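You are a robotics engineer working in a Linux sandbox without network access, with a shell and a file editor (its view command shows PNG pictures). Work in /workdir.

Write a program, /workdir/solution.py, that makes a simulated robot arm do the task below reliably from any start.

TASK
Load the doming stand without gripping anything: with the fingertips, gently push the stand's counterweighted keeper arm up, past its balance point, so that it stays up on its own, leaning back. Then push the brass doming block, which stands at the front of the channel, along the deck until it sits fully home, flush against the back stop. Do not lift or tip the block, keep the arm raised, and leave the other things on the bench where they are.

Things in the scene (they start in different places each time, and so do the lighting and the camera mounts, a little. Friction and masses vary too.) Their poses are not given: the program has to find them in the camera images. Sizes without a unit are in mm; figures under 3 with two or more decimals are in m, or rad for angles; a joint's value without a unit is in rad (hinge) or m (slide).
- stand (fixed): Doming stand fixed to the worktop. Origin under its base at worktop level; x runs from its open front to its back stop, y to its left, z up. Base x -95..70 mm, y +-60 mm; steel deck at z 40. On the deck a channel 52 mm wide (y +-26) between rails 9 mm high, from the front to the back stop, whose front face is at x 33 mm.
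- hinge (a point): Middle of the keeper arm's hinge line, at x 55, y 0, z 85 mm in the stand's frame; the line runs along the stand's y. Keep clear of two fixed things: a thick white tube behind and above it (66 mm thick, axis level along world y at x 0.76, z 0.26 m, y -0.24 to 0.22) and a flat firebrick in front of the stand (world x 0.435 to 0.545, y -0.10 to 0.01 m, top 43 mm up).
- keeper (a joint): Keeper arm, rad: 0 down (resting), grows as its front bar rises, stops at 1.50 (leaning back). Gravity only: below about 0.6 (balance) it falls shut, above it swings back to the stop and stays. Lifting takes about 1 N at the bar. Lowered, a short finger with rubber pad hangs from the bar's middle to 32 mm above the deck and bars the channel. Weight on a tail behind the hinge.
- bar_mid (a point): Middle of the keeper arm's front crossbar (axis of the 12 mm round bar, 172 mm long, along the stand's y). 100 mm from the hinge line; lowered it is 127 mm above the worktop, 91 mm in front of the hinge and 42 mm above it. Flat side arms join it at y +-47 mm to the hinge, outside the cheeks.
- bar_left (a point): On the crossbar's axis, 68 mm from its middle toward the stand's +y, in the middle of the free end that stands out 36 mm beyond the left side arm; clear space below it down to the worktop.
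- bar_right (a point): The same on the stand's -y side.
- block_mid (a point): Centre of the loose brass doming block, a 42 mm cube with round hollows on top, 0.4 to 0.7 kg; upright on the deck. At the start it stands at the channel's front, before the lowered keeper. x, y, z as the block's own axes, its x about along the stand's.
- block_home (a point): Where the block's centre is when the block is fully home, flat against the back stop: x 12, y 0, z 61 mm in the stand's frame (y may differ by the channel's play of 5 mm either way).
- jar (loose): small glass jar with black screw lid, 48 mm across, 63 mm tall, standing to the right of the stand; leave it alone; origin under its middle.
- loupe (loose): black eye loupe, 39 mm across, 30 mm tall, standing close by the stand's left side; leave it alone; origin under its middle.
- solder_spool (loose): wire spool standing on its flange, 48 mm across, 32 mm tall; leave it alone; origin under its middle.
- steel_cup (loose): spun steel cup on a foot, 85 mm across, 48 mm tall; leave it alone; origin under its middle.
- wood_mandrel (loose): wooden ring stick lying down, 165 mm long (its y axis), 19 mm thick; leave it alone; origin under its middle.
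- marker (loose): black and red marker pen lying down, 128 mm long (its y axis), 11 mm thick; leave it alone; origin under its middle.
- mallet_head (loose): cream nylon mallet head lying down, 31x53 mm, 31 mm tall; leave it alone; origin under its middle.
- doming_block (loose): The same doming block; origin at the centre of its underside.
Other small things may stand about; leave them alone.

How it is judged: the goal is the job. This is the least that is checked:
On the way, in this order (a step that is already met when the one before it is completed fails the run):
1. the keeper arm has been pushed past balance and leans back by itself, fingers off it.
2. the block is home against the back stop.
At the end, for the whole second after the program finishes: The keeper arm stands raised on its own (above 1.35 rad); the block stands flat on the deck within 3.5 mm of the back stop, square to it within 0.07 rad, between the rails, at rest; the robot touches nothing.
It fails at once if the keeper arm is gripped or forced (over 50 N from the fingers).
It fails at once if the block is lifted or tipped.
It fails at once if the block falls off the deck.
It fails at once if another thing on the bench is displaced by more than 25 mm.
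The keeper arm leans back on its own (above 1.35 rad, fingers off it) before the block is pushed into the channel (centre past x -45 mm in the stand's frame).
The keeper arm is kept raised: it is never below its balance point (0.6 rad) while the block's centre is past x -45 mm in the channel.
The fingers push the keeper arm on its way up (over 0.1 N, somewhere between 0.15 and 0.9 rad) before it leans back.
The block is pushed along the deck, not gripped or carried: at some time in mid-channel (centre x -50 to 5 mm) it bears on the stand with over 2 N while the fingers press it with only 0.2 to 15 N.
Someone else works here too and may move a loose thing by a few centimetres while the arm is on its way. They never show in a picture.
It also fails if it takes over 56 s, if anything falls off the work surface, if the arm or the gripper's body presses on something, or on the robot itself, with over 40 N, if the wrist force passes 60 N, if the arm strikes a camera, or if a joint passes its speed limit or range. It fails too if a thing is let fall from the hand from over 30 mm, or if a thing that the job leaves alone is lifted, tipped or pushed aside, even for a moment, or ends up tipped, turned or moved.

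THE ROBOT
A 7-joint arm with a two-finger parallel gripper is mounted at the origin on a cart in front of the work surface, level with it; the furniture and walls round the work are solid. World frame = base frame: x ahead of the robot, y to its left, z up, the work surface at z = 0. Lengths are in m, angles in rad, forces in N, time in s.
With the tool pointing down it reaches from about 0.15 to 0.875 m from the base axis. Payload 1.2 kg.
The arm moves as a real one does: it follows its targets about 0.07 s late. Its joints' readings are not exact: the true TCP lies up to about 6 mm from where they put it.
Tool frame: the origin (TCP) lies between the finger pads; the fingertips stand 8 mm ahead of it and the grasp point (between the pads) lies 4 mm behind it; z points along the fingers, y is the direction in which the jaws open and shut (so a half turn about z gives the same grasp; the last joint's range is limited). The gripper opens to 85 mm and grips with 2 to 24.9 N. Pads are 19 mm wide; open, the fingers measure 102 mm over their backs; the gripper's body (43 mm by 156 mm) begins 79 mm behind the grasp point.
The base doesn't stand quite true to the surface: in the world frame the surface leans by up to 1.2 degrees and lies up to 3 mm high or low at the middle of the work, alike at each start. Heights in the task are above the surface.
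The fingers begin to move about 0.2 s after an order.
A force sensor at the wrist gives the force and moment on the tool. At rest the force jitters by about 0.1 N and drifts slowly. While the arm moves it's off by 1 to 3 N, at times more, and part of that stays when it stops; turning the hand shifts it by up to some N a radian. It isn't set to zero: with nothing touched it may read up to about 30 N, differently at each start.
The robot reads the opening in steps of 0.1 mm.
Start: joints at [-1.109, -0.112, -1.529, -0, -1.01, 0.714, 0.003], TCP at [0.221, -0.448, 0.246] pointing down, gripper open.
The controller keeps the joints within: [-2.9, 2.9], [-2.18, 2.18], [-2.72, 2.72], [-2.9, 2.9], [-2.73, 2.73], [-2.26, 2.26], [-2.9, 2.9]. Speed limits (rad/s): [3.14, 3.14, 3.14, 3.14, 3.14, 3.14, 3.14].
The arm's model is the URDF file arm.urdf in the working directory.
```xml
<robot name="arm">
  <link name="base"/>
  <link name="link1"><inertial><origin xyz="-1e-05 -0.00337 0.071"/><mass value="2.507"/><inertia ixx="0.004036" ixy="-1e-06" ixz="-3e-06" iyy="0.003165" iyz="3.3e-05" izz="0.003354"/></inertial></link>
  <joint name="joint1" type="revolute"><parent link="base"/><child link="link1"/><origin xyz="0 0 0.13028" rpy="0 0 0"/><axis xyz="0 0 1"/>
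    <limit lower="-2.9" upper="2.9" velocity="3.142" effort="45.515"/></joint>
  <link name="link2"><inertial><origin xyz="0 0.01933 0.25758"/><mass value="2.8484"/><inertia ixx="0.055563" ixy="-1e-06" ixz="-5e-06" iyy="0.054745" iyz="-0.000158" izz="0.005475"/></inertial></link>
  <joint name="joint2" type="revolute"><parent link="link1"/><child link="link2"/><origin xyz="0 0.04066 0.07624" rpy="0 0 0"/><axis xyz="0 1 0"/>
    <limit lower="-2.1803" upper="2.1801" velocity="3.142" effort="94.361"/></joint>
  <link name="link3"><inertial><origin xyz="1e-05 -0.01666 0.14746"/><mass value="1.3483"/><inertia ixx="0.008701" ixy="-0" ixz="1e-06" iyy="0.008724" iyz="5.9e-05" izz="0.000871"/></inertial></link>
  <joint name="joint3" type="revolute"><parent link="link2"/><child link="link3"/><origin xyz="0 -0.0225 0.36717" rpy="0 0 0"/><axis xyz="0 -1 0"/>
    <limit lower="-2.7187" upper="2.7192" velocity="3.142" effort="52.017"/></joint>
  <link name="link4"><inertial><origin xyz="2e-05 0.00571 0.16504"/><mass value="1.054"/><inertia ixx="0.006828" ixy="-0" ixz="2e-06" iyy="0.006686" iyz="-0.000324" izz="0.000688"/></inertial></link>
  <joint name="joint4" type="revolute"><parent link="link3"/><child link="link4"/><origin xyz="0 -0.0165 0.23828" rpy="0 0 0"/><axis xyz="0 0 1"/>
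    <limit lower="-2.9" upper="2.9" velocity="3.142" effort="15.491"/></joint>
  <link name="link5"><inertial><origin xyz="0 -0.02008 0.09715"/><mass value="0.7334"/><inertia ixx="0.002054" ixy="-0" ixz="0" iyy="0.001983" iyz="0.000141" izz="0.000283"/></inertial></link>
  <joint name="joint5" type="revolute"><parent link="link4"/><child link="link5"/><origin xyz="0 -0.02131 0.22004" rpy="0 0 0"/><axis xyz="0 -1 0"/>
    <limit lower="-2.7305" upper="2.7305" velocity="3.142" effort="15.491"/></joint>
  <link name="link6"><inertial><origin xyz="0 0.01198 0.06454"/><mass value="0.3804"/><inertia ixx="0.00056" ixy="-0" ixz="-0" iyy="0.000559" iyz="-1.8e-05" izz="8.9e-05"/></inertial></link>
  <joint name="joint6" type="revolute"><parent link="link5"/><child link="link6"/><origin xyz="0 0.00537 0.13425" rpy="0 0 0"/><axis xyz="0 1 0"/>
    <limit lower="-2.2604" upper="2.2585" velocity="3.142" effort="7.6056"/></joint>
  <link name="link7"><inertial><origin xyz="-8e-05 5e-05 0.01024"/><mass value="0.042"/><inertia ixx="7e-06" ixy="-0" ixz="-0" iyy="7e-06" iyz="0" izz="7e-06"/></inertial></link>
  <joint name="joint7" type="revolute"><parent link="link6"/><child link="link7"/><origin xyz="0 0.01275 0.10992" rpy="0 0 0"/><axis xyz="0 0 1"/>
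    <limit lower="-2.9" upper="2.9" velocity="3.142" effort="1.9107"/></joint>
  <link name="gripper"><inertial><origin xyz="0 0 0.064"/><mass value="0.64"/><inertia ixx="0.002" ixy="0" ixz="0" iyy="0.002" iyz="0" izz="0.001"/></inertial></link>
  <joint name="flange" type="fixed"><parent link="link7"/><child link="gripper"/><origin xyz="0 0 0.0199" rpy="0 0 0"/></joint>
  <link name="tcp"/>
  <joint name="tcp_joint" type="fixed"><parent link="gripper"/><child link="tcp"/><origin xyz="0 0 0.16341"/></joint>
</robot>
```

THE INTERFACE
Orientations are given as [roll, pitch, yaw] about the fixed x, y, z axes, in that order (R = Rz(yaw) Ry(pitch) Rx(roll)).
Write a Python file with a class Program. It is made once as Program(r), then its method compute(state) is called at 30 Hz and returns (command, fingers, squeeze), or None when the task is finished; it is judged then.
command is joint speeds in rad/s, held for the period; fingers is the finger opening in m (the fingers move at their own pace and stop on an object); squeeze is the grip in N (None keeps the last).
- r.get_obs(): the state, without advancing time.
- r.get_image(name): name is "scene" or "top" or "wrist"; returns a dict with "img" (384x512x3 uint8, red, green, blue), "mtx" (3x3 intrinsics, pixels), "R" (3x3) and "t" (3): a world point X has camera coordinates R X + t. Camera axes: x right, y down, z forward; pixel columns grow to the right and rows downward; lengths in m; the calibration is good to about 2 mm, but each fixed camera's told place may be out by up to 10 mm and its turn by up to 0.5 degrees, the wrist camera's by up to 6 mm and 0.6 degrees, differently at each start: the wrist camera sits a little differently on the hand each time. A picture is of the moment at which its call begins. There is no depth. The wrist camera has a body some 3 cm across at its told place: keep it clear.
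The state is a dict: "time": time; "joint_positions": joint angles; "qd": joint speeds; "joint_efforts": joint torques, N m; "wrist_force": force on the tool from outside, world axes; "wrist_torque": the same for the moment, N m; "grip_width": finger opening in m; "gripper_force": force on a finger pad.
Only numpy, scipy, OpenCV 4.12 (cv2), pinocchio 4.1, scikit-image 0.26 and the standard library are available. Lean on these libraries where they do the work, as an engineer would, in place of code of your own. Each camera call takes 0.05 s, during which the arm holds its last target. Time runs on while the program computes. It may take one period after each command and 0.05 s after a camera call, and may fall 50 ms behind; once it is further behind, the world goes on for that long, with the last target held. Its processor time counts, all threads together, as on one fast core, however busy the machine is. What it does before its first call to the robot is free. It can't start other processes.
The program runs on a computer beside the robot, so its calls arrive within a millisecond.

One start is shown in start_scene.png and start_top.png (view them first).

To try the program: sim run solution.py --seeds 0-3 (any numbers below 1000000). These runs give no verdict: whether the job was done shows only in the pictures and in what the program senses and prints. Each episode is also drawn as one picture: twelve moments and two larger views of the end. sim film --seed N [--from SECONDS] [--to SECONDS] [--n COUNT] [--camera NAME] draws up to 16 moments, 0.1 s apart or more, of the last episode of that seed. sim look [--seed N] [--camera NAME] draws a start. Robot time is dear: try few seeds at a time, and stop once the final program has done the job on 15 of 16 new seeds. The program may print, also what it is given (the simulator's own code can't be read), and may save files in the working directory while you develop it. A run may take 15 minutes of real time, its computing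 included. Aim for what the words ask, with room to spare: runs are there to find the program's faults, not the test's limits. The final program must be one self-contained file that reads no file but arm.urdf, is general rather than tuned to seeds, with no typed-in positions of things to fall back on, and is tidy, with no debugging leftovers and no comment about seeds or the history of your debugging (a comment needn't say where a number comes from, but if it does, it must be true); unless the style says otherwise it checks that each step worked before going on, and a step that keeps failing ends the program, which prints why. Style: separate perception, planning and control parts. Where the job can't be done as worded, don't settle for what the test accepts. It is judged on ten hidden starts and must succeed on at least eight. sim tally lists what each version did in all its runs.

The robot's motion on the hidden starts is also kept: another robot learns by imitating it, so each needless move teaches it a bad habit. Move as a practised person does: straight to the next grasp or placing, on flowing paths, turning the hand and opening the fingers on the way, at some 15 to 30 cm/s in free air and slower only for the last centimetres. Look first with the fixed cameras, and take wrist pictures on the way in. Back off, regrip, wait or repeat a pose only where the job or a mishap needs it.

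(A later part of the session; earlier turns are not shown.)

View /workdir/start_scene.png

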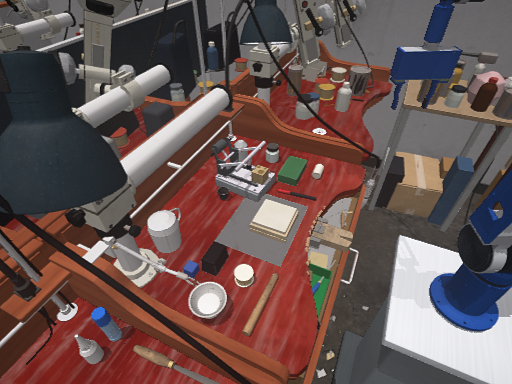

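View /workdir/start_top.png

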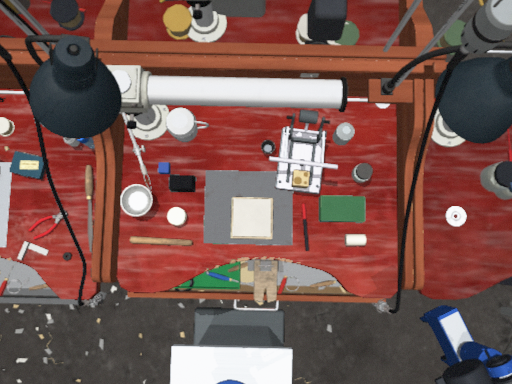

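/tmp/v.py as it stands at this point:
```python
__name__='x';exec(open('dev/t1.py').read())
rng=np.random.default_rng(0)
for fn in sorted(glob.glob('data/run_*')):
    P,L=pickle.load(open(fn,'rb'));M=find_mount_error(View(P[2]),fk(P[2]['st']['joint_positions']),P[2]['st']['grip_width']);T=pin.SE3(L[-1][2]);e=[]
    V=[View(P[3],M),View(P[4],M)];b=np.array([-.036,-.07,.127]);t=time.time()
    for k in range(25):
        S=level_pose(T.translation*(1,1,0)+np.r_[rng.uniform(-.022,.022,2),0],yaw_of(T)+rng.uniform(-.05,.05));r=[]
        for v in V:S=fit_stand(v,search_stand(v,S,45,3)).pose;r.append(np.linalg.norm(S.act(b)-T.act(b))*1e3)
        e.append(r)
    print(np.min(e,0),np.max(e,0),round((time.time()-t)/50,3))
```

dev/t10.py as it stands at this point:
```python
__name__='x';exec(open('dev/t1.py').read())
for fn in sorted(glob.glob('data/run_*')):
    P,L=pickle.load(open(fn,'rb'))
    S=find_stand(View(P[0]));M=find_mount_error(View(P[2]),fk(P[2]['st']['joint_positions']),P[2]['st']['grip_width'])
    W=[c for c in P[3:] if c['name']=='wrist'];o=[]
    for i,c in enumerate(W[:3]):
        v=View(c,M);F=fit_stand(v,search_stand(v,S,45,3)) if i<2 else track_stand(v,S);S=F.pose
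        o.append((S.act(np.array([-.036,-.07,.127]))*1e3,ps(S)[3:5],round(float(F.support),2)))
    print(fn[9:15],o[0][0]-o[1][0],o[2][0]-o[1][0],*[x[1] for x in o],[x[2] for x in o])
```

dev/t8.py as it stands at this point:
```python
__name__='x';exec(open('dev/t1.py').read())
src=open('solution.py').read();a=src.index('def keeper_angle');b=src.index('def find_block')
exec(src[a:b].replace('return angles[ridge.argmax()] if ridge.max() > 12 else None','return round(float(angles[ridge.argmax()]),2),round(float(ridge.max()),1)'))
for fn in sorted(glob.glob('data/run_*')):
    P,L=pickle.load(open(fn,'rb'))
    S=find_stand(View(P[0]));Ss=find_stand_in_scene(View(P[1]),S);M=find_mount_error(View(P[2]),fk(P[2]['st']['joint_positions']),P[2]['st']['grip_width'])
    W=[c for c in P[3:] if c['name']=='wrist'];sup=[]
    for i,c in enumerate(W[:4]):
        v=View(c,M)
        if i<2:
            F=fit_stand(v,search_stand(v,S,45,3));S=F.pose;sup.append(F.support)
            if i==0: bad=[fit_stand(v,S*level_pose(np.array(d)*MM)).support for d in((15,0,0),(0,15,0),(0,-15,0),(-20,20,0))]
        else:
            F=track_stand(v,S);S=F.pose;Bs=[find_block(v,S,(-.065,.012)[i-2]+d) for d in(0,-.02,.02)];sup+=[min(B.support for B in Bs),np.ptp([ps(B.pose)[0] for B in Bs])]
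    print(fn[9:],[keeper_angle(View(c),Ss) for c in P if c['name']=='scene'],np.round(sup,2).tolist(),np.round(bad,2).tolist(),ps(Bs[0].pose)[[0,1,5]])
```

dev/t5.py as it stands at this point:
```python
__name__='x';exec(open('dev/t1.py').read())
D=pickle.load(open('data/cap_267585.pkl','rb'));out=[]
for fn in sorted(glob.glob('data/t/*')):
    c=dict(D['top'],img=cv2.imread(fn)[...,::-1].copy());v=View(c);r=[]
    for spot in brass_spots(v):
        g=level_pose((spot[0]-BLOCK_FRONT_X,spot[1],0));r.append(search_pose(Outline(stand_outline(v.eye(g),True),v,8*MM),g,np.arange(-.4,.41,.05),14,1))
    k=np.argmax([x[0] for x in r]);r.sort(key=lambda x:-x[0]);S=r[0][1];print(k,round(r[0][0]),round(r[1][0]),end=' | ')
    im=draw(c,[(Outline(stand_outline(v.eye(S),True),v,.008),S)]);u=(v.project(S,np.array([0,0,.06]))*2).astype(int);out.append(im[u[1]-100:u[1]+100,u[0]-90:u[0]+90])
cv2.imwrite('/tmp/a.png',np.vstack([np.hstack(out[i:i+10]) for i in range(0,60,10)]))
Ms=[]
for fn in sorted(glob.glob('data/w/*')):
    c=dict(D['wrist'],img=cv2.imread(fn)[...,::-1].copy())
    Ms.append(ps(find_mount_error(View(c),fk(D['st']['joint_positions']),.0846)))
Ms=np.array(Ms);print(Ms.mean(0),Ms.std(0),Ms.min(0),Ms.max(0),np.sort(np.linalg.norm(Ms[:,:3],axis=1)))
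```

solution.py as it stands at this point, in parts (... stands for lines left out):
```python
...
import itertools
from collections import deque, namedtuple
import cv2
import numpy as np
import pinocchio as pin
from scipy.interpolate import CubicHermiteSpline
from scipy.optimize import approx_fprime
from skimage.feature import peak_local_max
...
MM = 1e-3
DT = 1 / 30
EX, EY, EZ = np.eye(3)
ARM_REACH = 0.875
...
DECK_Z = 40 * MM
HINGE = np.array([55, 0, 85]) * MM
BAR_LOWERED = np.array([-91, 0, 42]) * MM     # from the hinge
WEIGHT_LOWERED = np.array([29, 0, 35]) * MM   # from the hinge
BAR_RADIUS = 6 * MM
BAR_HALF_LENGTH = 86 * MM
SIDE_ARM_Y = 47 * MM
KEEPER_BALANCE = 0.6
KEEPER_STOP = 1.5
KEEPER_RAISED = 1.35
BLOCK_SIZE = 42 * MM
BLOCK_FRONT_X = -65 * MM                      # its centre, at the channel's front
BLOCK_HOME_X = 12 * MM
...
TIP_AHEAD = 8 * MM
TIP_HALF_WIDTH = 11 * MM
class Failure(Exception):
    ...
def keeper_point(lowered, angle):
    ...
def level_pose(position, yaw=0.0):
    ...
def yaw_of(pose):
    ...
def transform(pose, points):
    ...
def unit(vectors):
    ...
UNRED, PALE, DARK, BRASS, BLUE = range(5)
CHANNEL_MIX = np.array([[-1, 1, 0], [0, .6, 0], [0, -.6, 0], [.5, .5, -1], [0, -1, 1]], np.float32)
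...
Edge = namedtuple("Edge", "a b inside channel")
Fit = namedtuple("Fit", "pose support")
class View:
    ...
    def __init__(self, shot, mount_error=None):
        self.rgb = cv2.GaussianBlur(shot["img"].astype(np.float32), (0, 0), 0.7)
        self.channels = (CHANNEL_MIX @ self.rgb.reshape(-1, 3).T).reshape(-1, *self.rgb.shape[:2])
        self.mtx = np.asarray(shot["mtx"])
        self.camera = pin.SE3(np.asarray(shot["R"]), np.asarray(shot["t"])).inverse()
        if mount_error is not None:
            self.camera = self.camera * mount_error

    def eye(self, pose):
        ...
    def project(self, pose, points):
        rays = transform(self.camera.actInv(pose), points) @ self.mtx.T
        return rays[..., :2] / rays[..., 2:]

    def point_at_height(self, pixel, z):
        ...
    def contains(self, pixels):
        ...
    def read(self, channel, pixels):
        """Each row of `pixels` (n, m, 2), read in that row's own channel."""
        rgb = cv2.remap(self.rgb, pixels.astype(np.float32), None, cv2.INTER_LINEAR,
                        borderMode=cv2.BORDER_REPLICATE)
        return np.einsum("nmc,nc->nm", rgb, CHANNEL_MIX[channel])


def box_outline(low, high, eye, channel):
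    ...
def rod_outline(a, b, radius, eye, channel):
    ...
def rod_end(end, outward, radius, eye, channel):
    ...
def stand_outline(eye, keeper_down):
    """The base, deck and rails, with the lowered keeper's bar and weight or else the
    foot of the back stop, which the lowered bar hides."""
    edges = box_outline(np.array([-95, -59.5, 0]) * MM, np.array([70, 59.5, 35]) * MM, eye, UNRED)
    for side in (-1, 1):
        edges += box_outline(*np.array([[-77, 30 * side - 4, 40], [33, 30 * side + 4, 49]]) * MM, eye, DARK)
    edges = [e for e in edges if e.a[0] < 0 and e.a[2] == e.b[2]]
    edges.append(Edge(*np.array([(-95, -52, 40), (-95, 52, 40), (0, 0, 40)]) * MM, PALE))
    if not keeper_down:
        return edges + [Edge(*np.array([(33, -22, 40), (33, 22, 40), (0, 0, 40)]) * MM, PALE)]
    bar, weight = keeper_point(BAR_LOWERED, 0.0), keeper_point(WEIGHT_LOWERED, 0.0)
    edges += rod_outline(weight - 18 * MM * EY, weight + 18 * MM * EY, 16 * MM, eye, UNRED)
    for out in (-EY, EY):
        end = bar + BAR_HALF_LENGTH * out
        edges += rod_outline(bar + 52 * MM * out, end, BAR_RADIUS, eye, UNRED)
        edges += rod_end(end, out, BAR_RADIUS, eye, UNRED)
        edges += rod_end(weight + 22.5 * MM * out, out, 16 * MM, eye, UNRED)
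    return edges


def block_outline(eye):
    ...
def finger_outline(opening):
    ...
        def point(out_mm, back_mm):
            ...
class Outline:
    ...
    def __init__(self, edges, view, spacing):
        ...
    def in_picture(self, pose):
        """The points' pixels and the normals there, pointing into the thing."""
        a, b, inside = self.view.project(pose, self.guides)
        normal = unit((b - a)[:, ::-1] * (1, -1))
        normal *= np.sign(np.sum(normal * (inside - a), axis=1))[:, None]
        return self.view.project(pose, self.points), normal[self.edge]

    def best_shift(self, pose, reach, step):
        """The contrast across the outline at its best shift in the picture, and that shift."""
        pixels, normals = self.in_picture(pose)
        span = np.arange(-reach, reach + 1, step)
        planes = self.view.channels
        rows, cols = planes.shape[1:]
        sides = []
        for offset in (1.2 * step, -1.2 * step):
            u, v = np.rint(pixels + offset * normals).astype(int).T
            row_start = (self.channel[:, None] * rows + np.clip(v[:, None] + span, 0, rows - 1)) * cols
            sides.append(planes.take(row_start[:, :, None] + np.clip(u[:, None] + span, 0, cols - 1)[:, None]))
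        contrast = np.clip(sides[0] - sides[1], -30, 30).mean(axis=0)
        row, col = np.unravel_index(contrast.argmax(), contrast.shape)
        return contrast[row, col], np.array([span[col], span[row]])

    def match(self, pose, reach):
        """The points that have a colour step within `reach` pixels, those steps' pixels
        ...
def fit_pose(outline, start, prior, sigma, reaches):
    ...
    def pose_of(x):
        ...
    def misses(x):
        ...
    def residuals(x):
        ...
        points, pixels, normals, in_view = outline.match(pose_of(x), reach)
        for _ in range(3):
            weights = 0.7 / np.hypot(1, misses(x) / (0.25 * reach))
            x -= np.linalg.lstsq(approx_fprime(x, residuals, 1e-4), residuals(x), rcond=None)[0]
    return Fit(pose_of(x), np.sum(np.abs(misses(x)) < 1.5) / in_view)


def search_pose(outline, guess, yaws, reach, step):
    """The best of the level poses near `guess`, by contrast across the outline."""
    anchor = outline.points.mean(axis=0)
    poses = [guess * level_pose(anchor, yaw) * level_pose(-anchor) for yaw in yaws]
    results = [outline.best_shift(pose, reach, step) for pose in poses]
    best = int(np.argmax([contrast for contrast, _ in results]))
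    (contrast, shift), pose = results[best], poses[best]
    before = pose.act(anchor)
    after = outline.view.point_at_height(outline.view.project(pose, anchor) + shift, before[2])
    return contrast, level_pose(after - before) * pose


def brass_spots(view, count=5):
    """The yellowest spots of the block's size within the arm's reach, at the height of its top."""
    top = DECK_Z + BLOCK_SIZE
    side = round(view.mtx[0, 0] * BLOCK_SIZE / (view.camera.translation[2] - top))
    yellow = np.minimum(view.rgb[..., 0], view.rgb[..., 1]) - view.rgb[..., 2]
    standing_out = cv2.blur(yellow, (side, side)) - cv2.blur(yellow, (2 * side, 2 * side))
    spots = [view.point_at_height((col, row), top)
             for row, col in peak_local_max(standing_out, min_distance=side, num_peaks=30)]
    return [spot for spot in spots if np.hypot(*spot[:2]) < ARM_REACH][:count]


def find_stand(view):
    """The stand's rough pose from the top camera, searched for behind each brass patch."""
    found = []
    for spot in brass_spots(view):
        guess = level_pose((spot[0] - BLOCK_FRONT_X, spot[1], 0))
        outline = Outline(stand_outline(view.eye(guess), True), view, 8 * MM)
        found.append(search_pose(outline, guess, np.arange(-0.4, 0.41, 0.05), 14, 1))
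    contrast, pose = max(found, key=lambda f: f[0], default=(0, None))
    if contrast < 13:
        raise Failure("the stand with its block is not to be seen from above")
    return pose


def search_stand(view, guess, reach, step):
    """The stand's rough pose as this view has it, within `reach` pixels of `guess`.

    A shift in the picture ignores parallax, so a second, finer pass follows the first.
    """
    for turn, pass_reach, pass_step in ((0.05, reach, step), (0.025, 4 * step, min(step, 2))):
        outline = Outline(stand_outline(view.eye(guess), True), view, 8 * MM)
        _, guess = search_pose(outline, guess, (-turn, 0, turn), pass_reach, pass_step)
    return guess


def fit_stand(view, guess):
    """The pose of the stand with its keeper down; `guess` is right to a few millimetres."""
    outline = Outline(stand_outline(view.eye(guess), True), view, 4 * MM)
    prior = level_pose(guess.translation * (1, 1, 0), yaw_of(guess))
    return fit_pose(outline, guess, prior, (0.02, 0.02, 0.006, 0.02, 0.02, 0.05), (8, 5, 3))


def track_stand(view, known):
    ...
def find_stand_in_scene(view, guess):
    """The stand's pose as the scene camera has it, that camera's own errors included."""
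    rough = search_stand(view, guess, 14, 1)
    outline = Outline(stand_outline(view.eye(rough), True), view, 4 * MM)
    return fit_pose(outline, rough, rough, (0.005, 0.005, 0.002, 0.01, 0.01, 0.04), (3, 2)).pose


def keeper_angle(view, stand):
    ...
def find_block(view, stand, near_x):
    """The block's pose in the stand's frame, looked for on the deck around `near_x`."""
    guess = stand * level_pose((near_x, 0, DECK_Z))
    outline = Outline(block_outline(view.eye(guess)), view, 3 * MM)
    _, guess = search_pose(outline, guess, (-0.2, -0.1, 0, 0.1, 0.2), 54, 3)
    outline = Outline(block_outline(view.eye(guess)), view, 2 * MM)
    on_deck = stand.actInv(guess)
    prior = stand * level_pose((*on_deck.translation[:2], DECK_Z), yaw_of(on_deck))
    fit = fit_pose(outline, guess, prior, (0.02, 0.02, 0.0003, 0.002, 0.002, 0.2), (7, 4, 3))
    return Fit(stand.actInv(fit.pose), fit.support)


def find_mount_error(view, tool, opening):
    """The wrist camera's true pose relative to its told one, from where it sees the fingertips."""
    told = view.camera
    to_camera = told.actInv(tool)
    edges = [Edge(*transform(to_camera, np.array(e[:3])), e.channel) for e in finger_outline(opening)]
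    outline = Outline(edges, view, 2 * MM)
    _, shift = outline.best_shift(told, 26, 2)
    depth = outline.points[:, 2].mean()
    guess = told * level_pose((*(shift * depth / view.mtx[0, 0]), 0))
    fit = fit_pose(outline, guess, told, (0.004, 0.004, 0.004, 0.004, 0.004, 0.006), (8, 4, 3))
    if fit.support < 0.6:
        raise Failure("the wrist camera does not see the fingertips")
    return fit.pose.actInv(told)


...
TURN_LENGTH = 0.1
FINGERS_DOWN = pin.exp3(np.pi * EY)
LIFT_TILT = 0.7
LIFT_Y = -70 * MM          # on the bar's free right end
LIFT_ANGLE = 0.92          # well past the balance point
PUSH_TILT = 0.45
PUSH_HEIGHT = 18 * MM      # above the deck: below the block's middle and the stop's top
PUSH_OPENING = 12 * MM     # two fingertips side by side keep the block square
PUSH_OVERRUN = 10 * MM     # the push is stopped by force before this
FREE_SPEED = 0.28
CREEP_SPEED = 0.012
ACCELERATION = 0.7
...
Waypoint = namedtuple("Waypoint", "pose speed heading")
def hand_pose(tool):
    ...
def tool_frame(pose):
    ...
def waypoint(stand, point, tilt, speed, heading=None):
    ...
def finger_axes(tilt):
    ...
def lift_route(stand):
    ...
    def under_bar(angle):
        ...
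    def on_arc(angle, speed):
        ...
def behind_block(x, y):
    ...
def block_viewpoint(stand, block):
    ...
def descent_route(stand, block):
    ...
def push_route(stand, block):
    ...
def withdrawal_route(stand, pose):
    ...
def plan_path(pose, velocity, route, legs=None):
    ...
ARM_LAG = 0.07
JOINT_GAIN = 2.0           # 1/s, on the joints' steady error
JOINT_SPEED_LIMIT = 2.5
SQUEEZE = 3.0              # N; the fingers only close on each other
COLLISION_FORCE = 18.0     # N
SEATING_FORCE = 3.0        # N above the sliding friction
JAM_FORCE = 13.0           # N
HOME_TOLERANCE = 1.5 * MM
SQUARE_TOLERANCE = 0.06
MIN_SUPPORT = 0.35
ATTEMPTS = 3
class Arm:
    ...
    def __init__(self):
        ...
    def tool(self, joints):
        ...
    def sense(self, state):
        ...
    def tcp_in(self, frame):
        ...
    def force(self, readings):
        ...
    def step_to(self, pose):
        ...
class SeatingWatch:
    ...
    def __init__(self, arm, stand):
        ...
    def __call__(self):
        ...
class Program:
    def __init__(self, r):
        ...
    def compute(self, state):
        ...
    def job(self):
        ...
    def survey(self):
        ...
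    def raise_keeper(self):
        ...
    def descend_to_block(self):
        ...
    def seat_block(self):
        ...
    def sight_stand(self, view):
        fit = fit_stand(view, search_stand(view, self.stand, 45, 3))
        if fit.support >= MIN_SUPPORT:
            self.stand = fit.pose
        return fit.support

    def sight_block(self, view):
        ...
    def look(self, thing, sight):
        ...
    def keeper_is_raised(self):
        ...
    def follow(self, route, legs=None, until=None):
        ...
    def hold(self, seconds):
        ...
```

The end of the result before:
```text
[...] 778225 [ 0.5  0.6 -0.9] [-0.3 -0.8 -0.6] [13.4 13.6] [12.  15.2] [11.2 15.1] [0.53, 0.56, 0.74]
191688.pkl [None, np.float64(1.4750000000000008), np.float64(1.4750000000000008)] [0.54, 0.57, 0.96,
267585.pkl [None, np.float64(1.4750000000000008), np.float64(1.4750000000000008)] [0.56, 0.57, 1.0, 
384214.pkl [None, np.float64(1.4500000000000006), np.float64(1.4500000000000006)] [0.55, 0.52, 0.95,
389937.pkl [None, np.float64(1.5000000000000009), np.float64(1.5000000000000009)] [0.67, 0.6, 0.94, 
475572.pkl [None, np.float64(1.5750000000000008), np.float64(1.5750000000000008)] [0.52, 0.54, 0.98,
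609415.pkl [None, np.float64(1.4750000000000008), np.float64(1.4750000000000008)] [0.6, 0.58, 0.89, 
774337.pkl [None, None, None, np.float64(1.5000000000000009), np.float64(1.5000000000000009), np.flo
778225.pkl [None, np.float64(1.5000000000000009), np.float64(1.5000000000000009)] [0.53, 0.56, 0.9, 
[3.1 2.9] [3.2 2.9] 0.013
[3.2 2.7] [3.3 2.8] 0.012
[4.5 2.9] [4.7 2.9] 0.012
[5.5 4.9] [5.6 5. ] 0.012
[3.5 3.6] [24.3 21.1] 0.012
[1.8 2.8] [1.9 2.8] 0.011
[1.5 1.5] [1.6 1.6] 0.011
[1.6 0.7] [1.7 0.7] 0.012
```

```bash
cd /workdir; cat > /tmp/v2.py <<'E'
__name__='x';exec(open('dev/t1.py').read())
rng=np.random.default_rng(0)
P,L=pickle.load(open('data/run_475572.pkl','rb'));M=find_mount_error(View(P[2]),fk(P[2]['st']['joint_positions']),P[2]['st']['grip_width']);T=pin.SE3(L[-1][2])
V=[View(P[3],M),View(P[4],M)];b=np.array([-.036,-.07,.127])
for k in range(100):
    d=rng.uniform(-.022,.022,2);y=rng.uniform(-.05,.05);S=level_pose(T.translation*(1,1,0)+np.r_[d,0],yaw_of(T)+y);r=[]
    for v in V:
        G=search_stand(v,S,45,3);F=fit_stand(v,G);S=F.pose;r+=[ps(T.actInv(G))[[0,1,5]],ps(T.actInv(S)),round(float(F.support),2)]
    if np.linalg.norm(r[1][:3])>8:print(d*1e3,round(y,3),*r)
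E
python3 /tmp/v2.py
```

```text
[-14.3  16. ] 0.004 [-23.7   0.2   4.1] [-24.7   1.7   1.8   2.7   2.4   4.7] 0.4 [-22.2   1.4  29.7] [-21.1   1.2   2.3  -2.5   0.4   1.1] 0.36
```

```bash
cd /workdir; cp solution.py /tmp/before.py; python3 - <<'E'
s=open('solution.py').read()
s=s.replace('''    bar, weight = keeper_point(BAR_LOWERED, 0.0), keeper_point(WEIGHT_LOWERED, 0.0)
''','''    edges.append(Edge(*np.array([(70, -52, 40), (70, 26, 40), (0, 0, 40)]) * MM, UNRED))
    bar, weight = keeper_point(BAR_LOWERED, 0.0), keeper_point(WEIGHT_LOWERED, 0.0)
''')
open('solution.py','w').write(s)
E
python3 /tmp/v2.py; sed -i 's/range(25)/range(100)/;s#/50,#/200,#' /tmp/v.py; python3 /tmp/v.py; python3 dev/t10.py; python3 dev/t8.py | cut -c1-100; python3 dev/t5.py
```

```text
[-18.8 -18.9] 0.037 [-25.3  -0.6  11.9] [-24.8   1.7   1.9   2.8   2.7   4.8] 0.37 [-23.5   1.   54.8] [-21.2   1.2   2.3  -2.5   1.3   1.2] 0.34
[3.2 3.2] [3.3 3.2] 0.013
[3.1 2.8] [3.3 2.9] 0.013
[4.4 3. ] [4.7 3.1] 0.012
[4.6 4.9] [5.1 5. ] 0.012
[3.6 3.9] [3.7 4. ] 0.013
[1.8 2.7] [1.9 2.7] 0.013
[1.4 1.8] [1.5 1.9] 0.013
[1.2 1.4] [1.3 1.5] 0.014
191688 [-0.2  0.8 -0.2] [-0.5 -0.8 -2.6] [15.5  8.4] [15.2  9.1] [15.   8.9] [0.56, 0.58, 0.81]
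267585 [-0.2  1.1 -0.2] [-0.7 -0.9 -2.6] [22.  -1.2] [19.8  3.1] [20.3  2.9] [0.58, 0.58, 0.81]
384214 [ 0.2  2.5 -4. ] [-2.  -0.8 -2.7] [ 28.9 -31.3] [18.3 -3.2] [17.9 -3.4] [0.57, 0.55, 0.75]
389937 [ 0.8 -0.1 -0.9] [-3.  -0.8 -2.8] [ 18.9 -18.4] [ 9.  -8.1] [ 9.5 -8.2] [0.67, 0.61, 0.83]
475572 [ 0.2  0.2 -0.5] [-0.4 -0.9 -2.9] [12.1 -6.8] [11.5 -0.4] [11.7 -0.6] [0.55, 0.58, 0.79]
609415 [ 0.1 -0.8 -1.5] [-1.1 -1.2 -1.5] [ 4.8 -1.1] [-6.9  2.2] [-6.9  2.5] [0.62, 0.59, 0.77]
774337 [-0.3  0.3 -0.8] [-0.5 -0.7 -1.8] [14.8  5.1] [13.1  9.3] [12.9  9. ] [0.56, 0.56, 0.58]
778225 [ 0.3  0.5 -0.9] [-0.2 -0.6 -1.3] [11.   2.5] [8.5 7.1] [7.9 7. ] [0.56, 0.57, 0.77]
191688.pkl [None, np.float64(1.5000000000000009), np.float64(1.5000000000000009)] [0.56, 0.58, 0.97,
267585.pkl [None, np.float64(1.4750000000000008), np.float64(1.4750000000000008)] [0.58, 0.58, 1.0, 
384214.pkl [None, np.float64(1.4500000000000006), np.float64(1.4500000000000006)] [0.57, 0.55, 0.94,
389937.pkl [None, np.float64(1.5000000000000009), np.float64(1.5000000000000009)] [0.67, 0.61, 0.94,
475572.pkl [None, np.float64(1.5500000000000007), np.float64(1.5500000000000007)] [0.55, 0.58, 0.96,
609415.pkl [None, np.float64(1.4750000000000008), np.float64(1.4750000000000008)] [0.62, 0.59, 0.89,
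774337.pkl [None, None, None, np.float64(1.5000000000000009), np.float64(1.5000000000000009), np.flo
778225.pkl [None, np.float64(1.5000000000000009), np.float64(1.5000000000000009)] [0.56, 0.57, 0.92,
0 21 6 | 0 22 6 | 0 24 7 | 0 21 5 | 0 25 6 | 0 24 6 | 0 25 6 | 0 24 7 | 0 24 6 | 0 23 7 | 0 24 6 | 0 25 7 | 0 24 6 | 0 24 6 | 0 23 7 | 0 24 6 | 0 25 7 | 0 24 6 | 0 26 7 | 0 24 6 | 0 24 7 | 0 23 7 | 0 24 6 | 0 24 7 | 0 23 6 | 0 22 6 | 0 24 6 | 0 25 6 | 0 22 6 | 0 24 6 | 0 22 7 | 0 24 7 | 0 23 6 | 0 22 7 | 0 24 8 | 0 23 6 | 0 24 6 | 0 25 6 | 0 21 6 | 0 23 7 | 0 24 5 | 0 24 6 | 0 24 7 | 0 22 6 | 0 24 7 | 0 23 6 | 0 23 7 | 0 23 6 | 0 22 6 | 0 22 6 | 0 22 6 | 0 23 5 | 0 24 7 | 0 24 6 | 0 25 7 | 0 25 7 | 0 23 6 | 0 22 6 | 0 24 7 | 0 25 6 | [ 0.2 -0.1 -2.7 -0.1  0.1  2.3] [2.1 2.7 2.7 0.5 0.4 2.8] [-4.5 -5.5 -7.7 -1.  -1.1 -3.8] [4.3 4.7 2.3 0.8 0.9 7.2] [1.  1.1 1.3 2.4 2.4 2.5 2.8 2.9 3.  3.1 3.3 3.5 3.5 3.6 4.1 4.5 4.5 4.7 4.8 4.9 5.  5.1 5.4 5.6 5.6 5.6 5.7 5.9 5.9 6.1 6.1 6.6 6.7 6.9 6.9 7.  7.2 7.9 8.  8.4]
```

```bash
cd /workdir; cp /tmp/before.py solution.py; python3 - <<'E'
s=open('solution.py').read()
s=s.replace('''        self.channels = (CHANNEL_MIX @ self.rgb.reshape(-1, 3).T).reshape(-1, *self.rgb.shape[:2])
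''','')
s=s.replace('np.einsum("nmc,nc->nm", rgb, CHANNEL_MIX[channel])','(rgb @ CHANNEL_MIX[channel][:, :, None])[..., 0]')
a=s.index('    def best_shift');b=s.index('    def match')
s=s[:a]+'''    def best_shift(self, pose, reach, step):
        """The best contrast across the outline for shifts along the pose's x and y, and that pose."""
        span = np.arange(-reach, reach + step / 2, step)
        shifts = np.array(np.meshgrid(span, span, 0.0)).reshape(3, -1).T
        pixels = self.view.project(pose, self.points[:, None] + shifts)
        distance = np.linalg.norm(self.view.eye(pose) - self.points.mean(axis=0))
        across = 1.2 * step * self.view.mtx[0, 0] / distance * self.in_picture(pose)[1][:, None]
        inner, outer = (self.view.read(self.channel, pixels + side * across) for side in (1, -1))
        contrast = np.clip(inner - outer, -30, 30).mean(axis=0)
        return contrast.max(), pose * level_pose(shifts[contrast.argmax()])

'''+s[b:]
a=s.index('def search_pose');b=s.index('def brass_spots')
s=s[:a]+'''def search_pose(outline, guess, yaws, reach, step):
    """The pose near `guess` with the best contrast across the outline: (contrast, pose)."""
    middle = outline.points.mean(axis=0)
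    turned = [guess * level_pose(middle, yaw) * level_pose(-middle) for yaw in yaws]
    return max((outline.best_shift(pose, reach, step) for pose in turned), key=lambda found: found[0])


'''+s[b:]
a=s.index('def search_stand');b=s.index('def fit_stand')
s=s[:a]+'''def search_stand(view, guess):
    """The stand's rough pose as this view has it; `guess` may be 3 cm out."""
    outline = Outline(stand_outline(view.eye(guess), True), view, 8 * MM)
    return search_pose(outline, guess, (-0.05, 0, 0.05), 35 * MM, 2.5 * MM)[1]


'''+s[b:]
s=s.replace('count=5','count=3').replace('np.arange(-0.4, 0.41, 0.05), 14, 1)','np.arange(-0.35, 0.36, 0.05), 21 * MM, 3 * MM)')
s=s.replace('search_stand(view, guess, 14, 1)','search_stand(view, guess)').replace('search_stand(view, self.stand, 45, 3)','search_stand(view, self.stand)')
s=s.replace('(-0.2, -0.1, 0, 0.1, 0.2), 54, 3)','(-0.2, -0.1, 0, 0.1, 0.2), 30 * MM, 2 * MM)').replace('block_outline(view.eye(guess)), view, 3 * MM','block_outline(view.eye(guess)), view, 4 * MM')
a=s.index('    _, shift = outline.best_shift(told');b=s.index('    fit = fit_pose(outline, guess, told')
s=s[:a]+'    _, guess = outline.best_shift(told, 11 * MM, 1 * MM)\n'+s[b:]
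s=s.replace('transform(self.camera.actInv(pose), points) @ self.mtx.T\n        return rays[..., :2] / rays[..., 2:]','transform(self.camera.actInv(pose), points.reshape(-1, 3)) @ self.mtx.T\n        return (rays[:, :2] / rays[:, 2:]).reshape(*points.shape[:-1], 2)')
open('solution.py','w').write(s)
E
sed -i 's/,45,3)/)/g; s/,S,14,1)/,S)/g' dev/t*.py /tmp/v.py /tmp/v2.py; sed -i 's/np.arange(-.4,.41,.05),14,1/np.arange(-.35,.36,.05),.021,.003/' dev/t5.py
export OPENBLAS_NUM_THREADS=1; python3 /tmp/v2.py; python3 /tmp/v.py; python3 dev/t10.py; python3 dev/t8.py | sed 's/np.float64//g; s/00000000000[0-9]*//g'; python3 dev/t5.py; python3 dev/t1.py | sed -n '1,2p;10,12p'
```

```text
[3.1 2.9] [3.2 2.9] 0.048
[3.1 2.7] [3.3 2.8] 0.043
[4.5 2.9] [4.9 2.9] 0.048
[5.5 4.9] [5.7 4.9] 0.048
[3.5 3.5] [3.7 3.6] 0.049
[1.8 2.8] [1.9 2.8] 0.045
[1.5 1.5] [1.6 1.6] 0.046
[1.6 0.7] [1.7 0.8] 0.054
191688 [-0.3  0.8 -0.1] [-0.6 -0.9 -2.3] [16.  10.5] [16.7 12. ] [16.4 11.8] [0.54, 0.56, 0.8]
267585 [ 0.3  1.1 -0.3] [-0.7 -0.9 -2.4] [23.   5.4] [20.4  4.7] [20.9  4.5] [0.56, 0.57, 0.8]
384214 [ 0.2  2.3 -2.8] [-1.9 -1.  -1.8] [ 30.6 -18.7] [22.3  7.4] [21.8  7. ] [0.55, 0.52, 0.74]
389937 [ 1.7 -0.  -1.4] [-3.1 -0.9 -2.5] [ 20.3 -10.1] [ 8.  -7.7] [ 8.6 -7.8] [0.67, 0.59, 0.82]
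475572 [ 0.6  0.4 -0.7] [-0.4 -1.  -2.3] [14.5  2.6] [13.9  6.1] [14.1  5.8] [0.52, 0.54, 0.78]
609415 [ 0.2 -0.9 -1.5] [-1.2 -1.2 -1.5] [ 4.7 -1.1] [-8.4  1.2] [-8.3  1.6] [0.6, 0.58, 0.77]
774337 [ 0.3  0.4 -1.2] [-0.5 -0.8 -1.5] [17.  14.9] [14.7 13.5] [14.5 13.2] [0.55, 0.54, 0.55]
778225 [ 0.5  0.6 -0.9] [-0.3 -0.8 -0.6] [13.3 13.3] [11.7 15.2] [10.9 15. ] [0.53, 0.55, 0.74]
191688.pkl [None, (1.5), (1.5)] [0.54, 0.56, 0.95, 0.0, 0.53, 0.0] [0.37, 0.2, 0.21, 0.03] [12.9 -0.9  2.2]
267585.pkl [None, (1.475), (1.475)] [0.56, 0.57, 1.0, 0.0, 0.83, 0.0] [0.43, 0.16, 0.18, 0.1] [13.  1. -1.]
384214.pkl [None, (1.45), (1.45)] [0.55, 0.52, 0.94, 0.01, 0.86, 0.0] [0.41, 0.16, 0.22, 0.12] [12.4  2.5  8. ]
389937.pkl [None, (1.5), (1.5)] [0.67, 0.59, 0.94, 0.01, 0.93, 0.0] [0.43, 0.21, 0.29, 0.1] [13.2 -2.3 -9. ]
475572.pkl [None, (1.55), (1.55)] [0.52, 0.54, 0.98, 0.0, 0.88, 0.0] [0.41, 0.17, 0.19, 0.1] [12.4  1.4 16. ]
609415.pkl [None, (1.475), (1.475)] [0.6, 0.58, 0.9, 0.0, 0.83, 0.0] [0.43, 0.17, 0.19, 0.1] [12.7  0.5 -0.6]
774337.pkl [None, None, None, (1.5), (1.5), (1.5)] [0.55, 0.54, 0.9, 0.0, 0.18, 57.78] [0.41, 0.13, 0.14, 0.07] [34.  -9.9  2. ]
778225.pkl [None, (1.5), (1.5)] [0.53, 0.55, 0.98, 0.0, 0.92, 0.0] [0.39, 0.14, 0.14, 0.09] [12.3  0.4  8.1]
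0 22 5 | 0 22 4 | 0 25 5 | 0 22 4 | 0 25 5 | 0 24 4 | 0 26 4 | 0 25 4 | 0 24 5 | 0 23 4 | 0 24 4 | 0 25 4 | 0 24 4 | 0 24 5 | 0 23 4 | 0 24 4 | 0 25 4 | 0 23 4 | 0 26 5 | 0 24 5 | 0 24 4 | 0 23 4 | 0 24 4 | 0 24 4 | 0 23 5 | 0 22 5 | 0 24 4 | 0 25 4 | 0 21 5 | 0 24 5 | 0 22 5 | 0 25 5 | 0 24 5 | 0 22 4 | 0 25 4 | 0 23 5 | 0 25 5 | 0 25 4 | 0 22 5 | 0 23 5 | 0 24 4 | 0 24 5 | 0 24 4 | 0 21 4 | 0 24 5 | 0 23 5 | 0 23 4 | 0 23 4 | 0 22 4 | 0 23 4 | 0 22 4 | 0 23 4 | 0 24 4 | 0 24 5 | 0 25 5 | 0 25 4 | 0 22 5 | 0 22 4 | 0 24 6 | 0 25 4 | [ 0.2 -0.1 -2.7 -0.1  0.1  2.3] [2.1 2.7 2.7 0.5 0.4 2.8] [-4.5 -5.5 -7.7 -1.  -1.  -3.8] [4.3 4.7 2.3 0.8 0.9 7.2] [1.  1.1 1.3 2.4 2.4 2.5 2.8 2.9 3.  3.1 3.3 3.5 3.5 3.6 4.1 4.5 4.5 4.7 4.8 4.9 5.  5.  5.4 5.6 5.6 5.6 5.7 5.9 5.9 6.  6.1 6.6 6.7 6.8 6.9 7.  7.2 7.9 8.  8.4]
[ 663.  -132.9    0.     0.     0.  -150. ] 0.12362837791442871 3
mount [-1.9 -4.3 -1.7  0.6  0.2  7. ] 0.00895547866821289
3 [ 658.3 -122.8   -2.8   27.5   -6.8 -164. ] 0.57 [-64.    3.1  39.9   0.1  -0.   28.2] 1.0 0.059012413024902344 0.022001266479492188
4 [ 657.  -123.3   -1.2   21.2    4.7 -161.8] 0.65 [-64.8   2.7  39.9   0.3  -0.2  24.2] 0.92 0.04754304885864258 0.020862817764282227
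5 [ 657.  -123.6   -1.2   20.9    4.7 -162.2] 0.64 [-64.7   2.7  39.8   0.3  -0.3  29. ] 0.95 0.056673526763916016 0.02367115020751953
```

```bash
cd /workdir; sim run solution.py --seeds 2000-2007 | grep -v -e printed -e drawn
```

```text
seed 2000: ran (11.04 s, 0.06 s of it while the program computed)
  peaks (forces smoothed over 0.04 s; joint_speed as a share of its limit): {'wrist_N': 8.88, 'joint_speed': 0.18}
    The block is -1.2 mm from the back stop and -0.003 rad off square.
    Done: the keeper stands raised and the block is home.
seed 2001: ran (10.98 s, 0.07 s of it while the program computed)
  peaks (forces smoothed over 0.04 s; joint_speed as a share of its limit): {'wrist_N': 9.83, 'joint_speed': 0.33}
    The block is -1.0 mm from the back stop and -0.000 rad off square.
    Done: the keeper stands raised and the block is home.
seed 2002: ran (11.33 s, 0.05 s of it while the program computed)
  peaks (forces smoothed over 0.04 s; joint_speed as a share of its limit): {'wrist_N': 9.57, 'joint_speed': 0.2}
    The block is -0.4 mm from the back stop and 0.003 rad off square.
    Done: the keeper stands raised and the block is home.
seed 2003: ran (11.17 s, 0.06 s of it while the program computed)
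  peaks (forces smoothed over 0.04 s; joint_speed as a share of its limit): {'wrist_N': 9.52, 'joint_speed': 0.24}
    The block is -0.8 mm from the back stop and 0.003 rad off square.
    Done: the keeper stands raised and the block is home.
seed 2004: ran (10.85 s, 0.07 s of it while the program computed)
  peaks (forces smoothed over 0.04 s; joint_speed as a share of its limit): {'wrist_N': 9.02, 'joint_speed': 0.27}
    The block is -0.8 mm from the back stop and -0.013 rad off square.
    Done: the keeper stands raised and the block is home.
seed 2005: ran (11.0 s, 0.05 s of it while the program computed)
  peaks (forces smoothed over 0.04 s; joint_speed as a share of its limit): {'wrist_N': 8.8, 'joint_speed': 0.25}
    The block is -1.2 mm from the back stop and -0.004 rad off square.
    Done: the keeper stands raised and the block is home.
seed 2006: ran (11.08 s, 0.07 s of it while the program computed)
  peaks (forces smoothed over 0.04 s; joint_speed as a share of its limit): {'wrist_N': 9.42, 'joint_speed': 0.18}
    The block is -0.6 mm from the back stop and 0.002 rad off square.
    Done: the keeper stands raised and the block is home.
seed 2007: ran (11.05 s, 0.07 s of it while the program computed)
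  peaks (forces smoothed over 0.04 s; joint_speed as a share of its limit): {'wrist_N': 8.94, 'joint_speed': 0.22}
    The block is -0.9 mm from the back stop and 0.006 rad off square.
    Done: the keeper stands raised and the block is home.
8 run
```

```bash
cd /workdir; sim run solution.py --seeds 2008-2015 | grep -v -e printed -e drawn; sim tally; python3 -c "
import cv2,glob,numpy as np
I=[cv2.imread(glob.glob(f'pics/film_*_{s}.png')[0]) for s in range(2000,2016)]
T=[np.hstack([i[675:1000,150:450],cv2.resize(i[770:965,820:1000],(300,325),interpolation=cv2.INTER_CUBIC)]) for i in I]
cv2.imwrite('/tmp/a.png',np.vstack([np.hstack(T[k:k+4]) for k in range(0,16,4)]))"
```

View /tmp/a.png

```text
seed 2008: ran (11.17 s, 0.06 s of it while the program computed)
  peaks (forces smoothed over 0.04 s; joint_speed as a share of its limit): {'wrist_N': 10.46, 'joint_speed': 0.29}
    The block is -0.7 mm from the back stop and 0.001 rad off square.
    Done: the keeper stands raised and the block is home.
seed 2009: ran (11.14 s, 0.06 s of it while the program computed)
  peaks (forces smoothed over 0.04 s; joint_speed as a share of its limit): {'wrist_N': 9.78, 'joint_speed': 0.19}
    The block is -0.4 mm from the back stop and -0.008 rad off square.
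    Done: the keeper stands raised and the block is home.
seed 2010: ran (11.14 s, 0.06 s of it while the program computed)
  peaks (forces smoothed over 0.04 s; joint_speed as a share of its limit): {'wrist_N': 10.75, 'joint_speed': 0.2}
    The block is -1.1 mm from the back stop and -0.003 rad off square.
    Done: the keeper stands raised and the block is home.
seed 2011: ran (10.97 s, 0.05 s of it while the program computed)
  peaks (forces smoothed over 0.04 s; joint_speed as a share of its limit): {'wrist_N': 10.39, 'joint_speed': 0.19}
    The block is -0.6 mm from the back stop and 0.008 rad off square.
    Done: the keeper stands raised and the block is home.
seed 2012: ran (10.87 s, 0.05 s of it while the program computed)
  peaks (forces smoothed over 0.04 s; joint_speed as a share of its limit): {'wrist_N': 10.25, 'joint_speed': 0.28}
    The block is -0.9 mm from the back stop and -0.006 rad off square.
    Done: the keeper stands raised and the block is home.
seed 2013: ran (10.88 s, 0.07 s of it while the program computed)
  peaks (forces smoothed over 0.04 s; joint_speed as a share of its limit): {'wrist_N': 9.11, 'joint_speed': 0.33}
    The block is -1.1 mm from the back stop and 0.001 rad off square.
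    Done: the keeper stands raised and the block is home.
seed 2014: ran (11.13 s, 0.05 s of it while the program computed)
  peaks (forces smoothed over 0.04 s; joint_speed as a share of its limit): {'wrist_N': 10.59, 'joint_speed': 0.18}
    The block is -0.6 mm from the back stop and 0.001 rad off square.
    Done: the keeper stands raised and the block is home.
seed 2015: ran (10.91 s, 0.06 s of it while the program computed)
  peaks (forces smoothed over 0.04 s; joint_speed as a share of its limit): {'wrist_N': 8.97, 'joint_speed': 0.31}
    The block is -1.0 mm from the back stop and -0.004 rad off square.
    Done: the keeper stands raised and the block is home.
8 run
version 1, dev/cap.py: 2 runs, on seeds 0-1; peak wrist force 0 N, highest fall 0 mm, largest shift of a thing to be left alone 0 mm
version 2, dev/explore.py: 1 runs, on seeds 0; peak wrist force 2 N, highest fall 0 mm, largest shift of a thing to be left alone 0 mm
version 3, dev/logged.py: 1 runs, on seeds 0; peak wrist force 14 N, highest fall 0 mm, largest shift of a thing to be left alone 0 mm
version 4, dev/logged.py: 4 runs, on seeds 45,58,60,64; peak wrist force 9 N, highest fall 0 mm, largest shift of a thing to be left alone 0 mm
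version 5, dev/mishap.py: 1 runs, on seeds 23; peak wrist force 10 N, highest fall 0 mm, largest shift of a thing to be left alone 0 mm
version 6, solution.py: 6 runs, on seeds 1000-1005; peak wrist force 11 N, highest fall 0 mm, largest shift of a thing to be left alone 0 mm
version 7, dev/logged.py: 2 runs, on seeds 1004-1005; peak wrist force 10 N, highest fall 0 mm, largest shift of a thing to be left alone 0 mm
version 8, solution.py as it stands: 16 runs, on seeds 2000-2015; peak wrist force 11 N, highest fall 0 mm, largest shift of a thing to be left alone 0 mm
```

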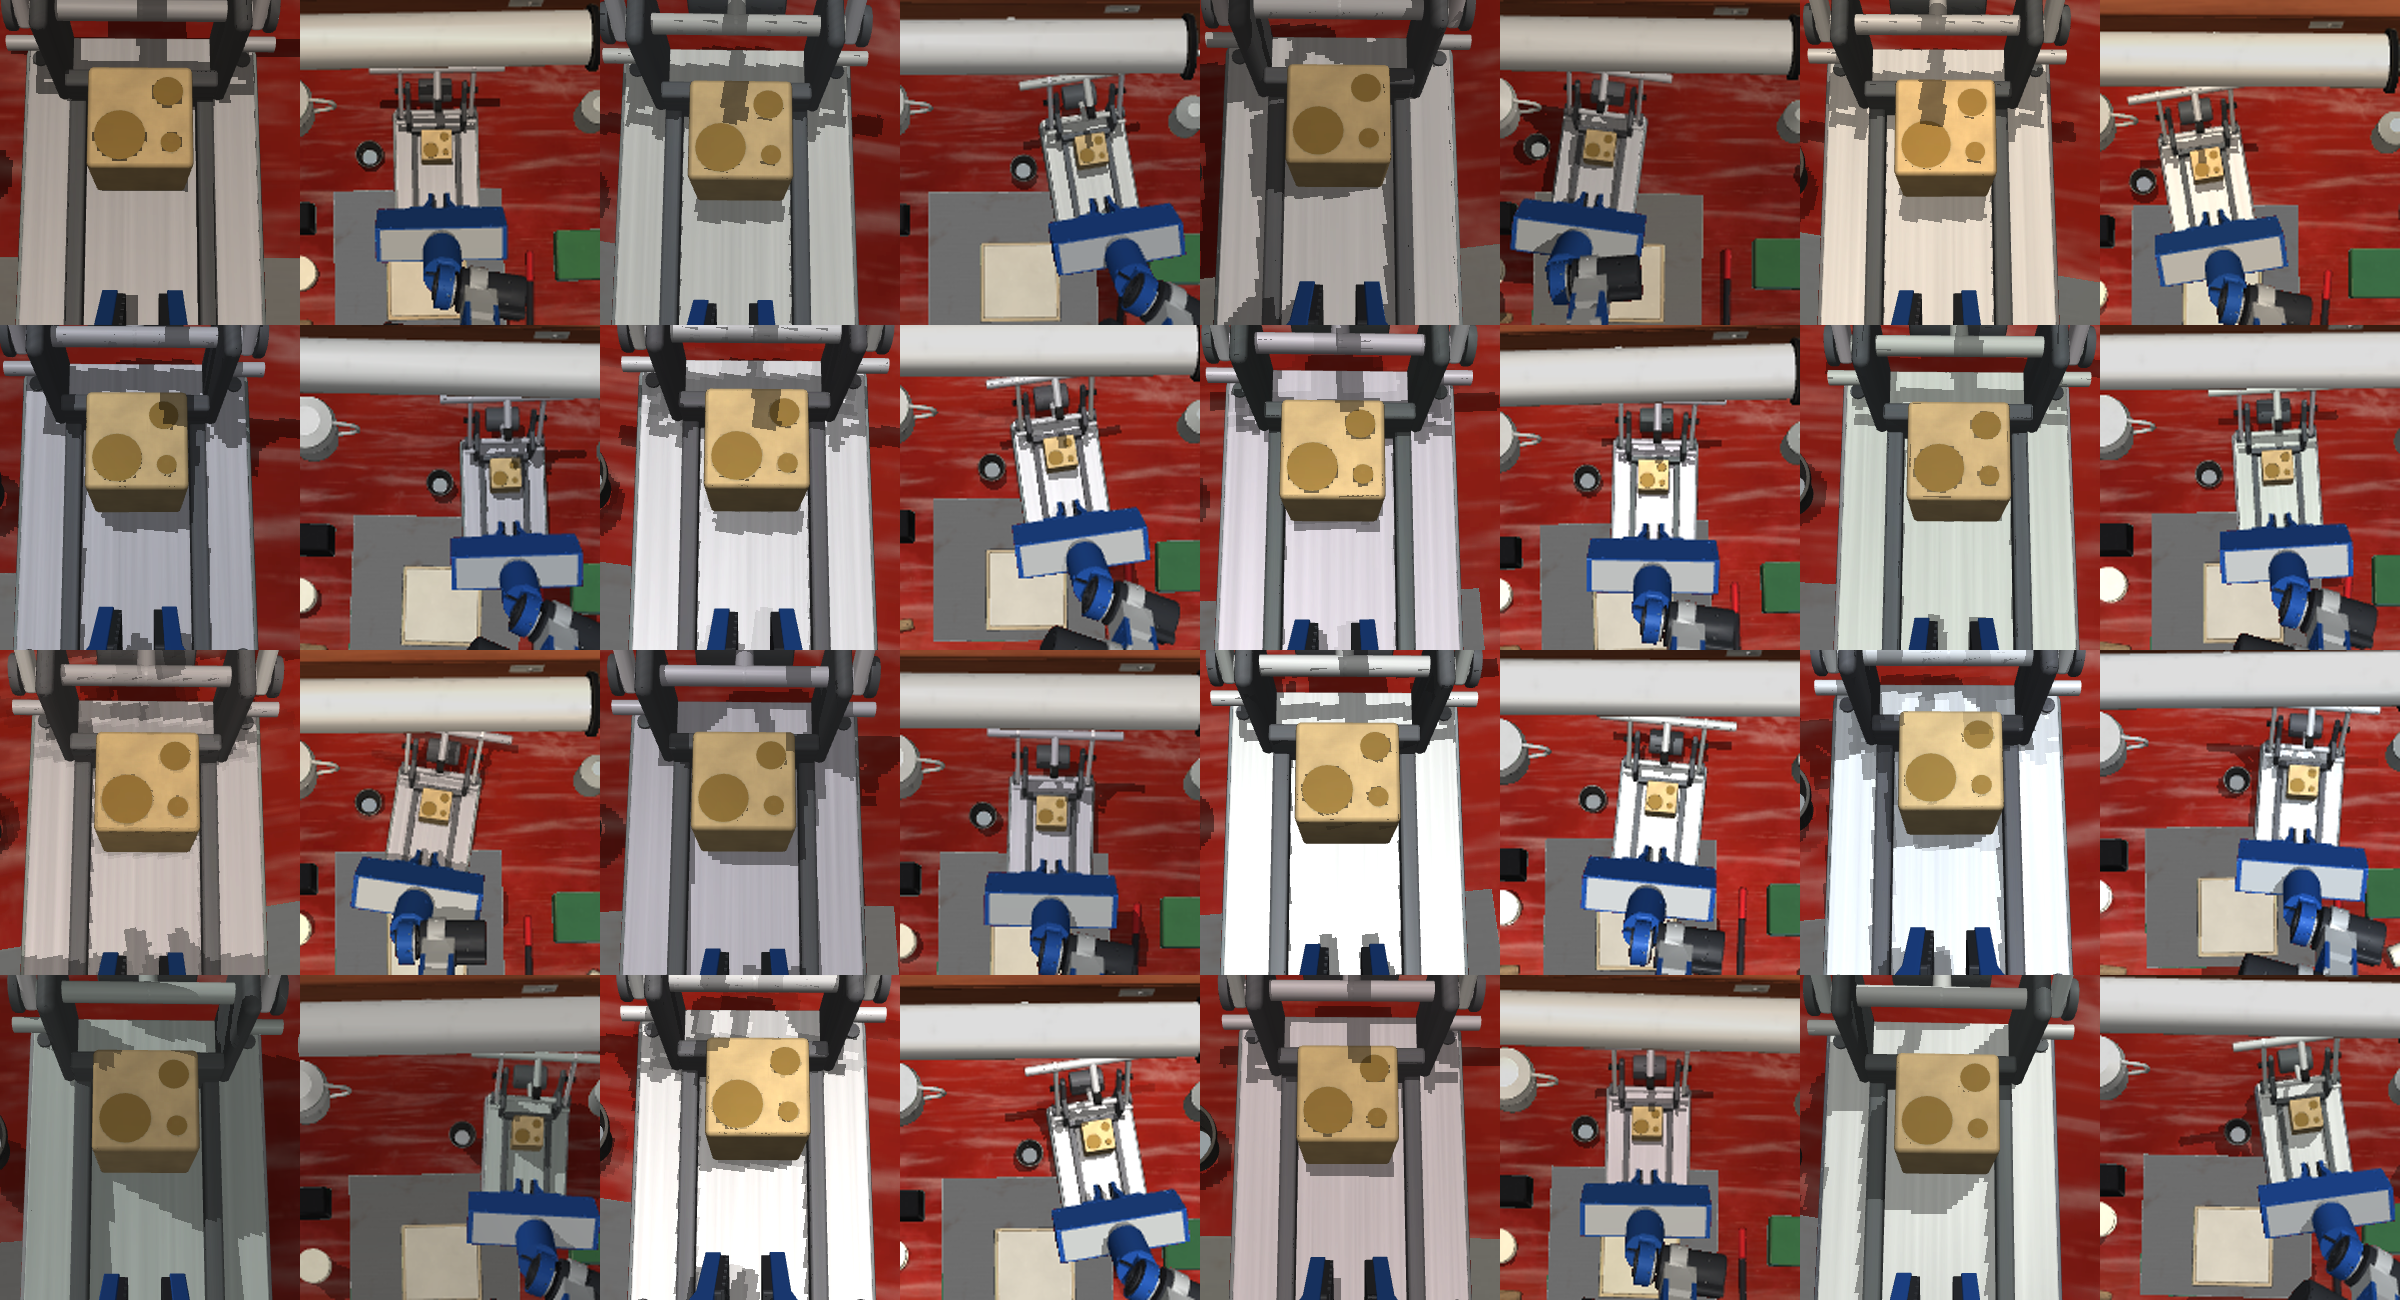

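```bash
cd /workdir; python3 - <<'E'
import re,collections
s=open('solution.py').read();c=collections.Counter(re.findall(r'\w+',s))
print([n for n in re.findall(r'^\s*(?:def |class )(\w+)',s,re.M)+re.findall(r'^([A-Z_]+) =',s,re.M) if c[n]<2],len(s.splitlines()),re.findall(r'seed|pickle|open\(',s))
E
```

```text
['__call__', 'Program', 'compute'] 698 []
```

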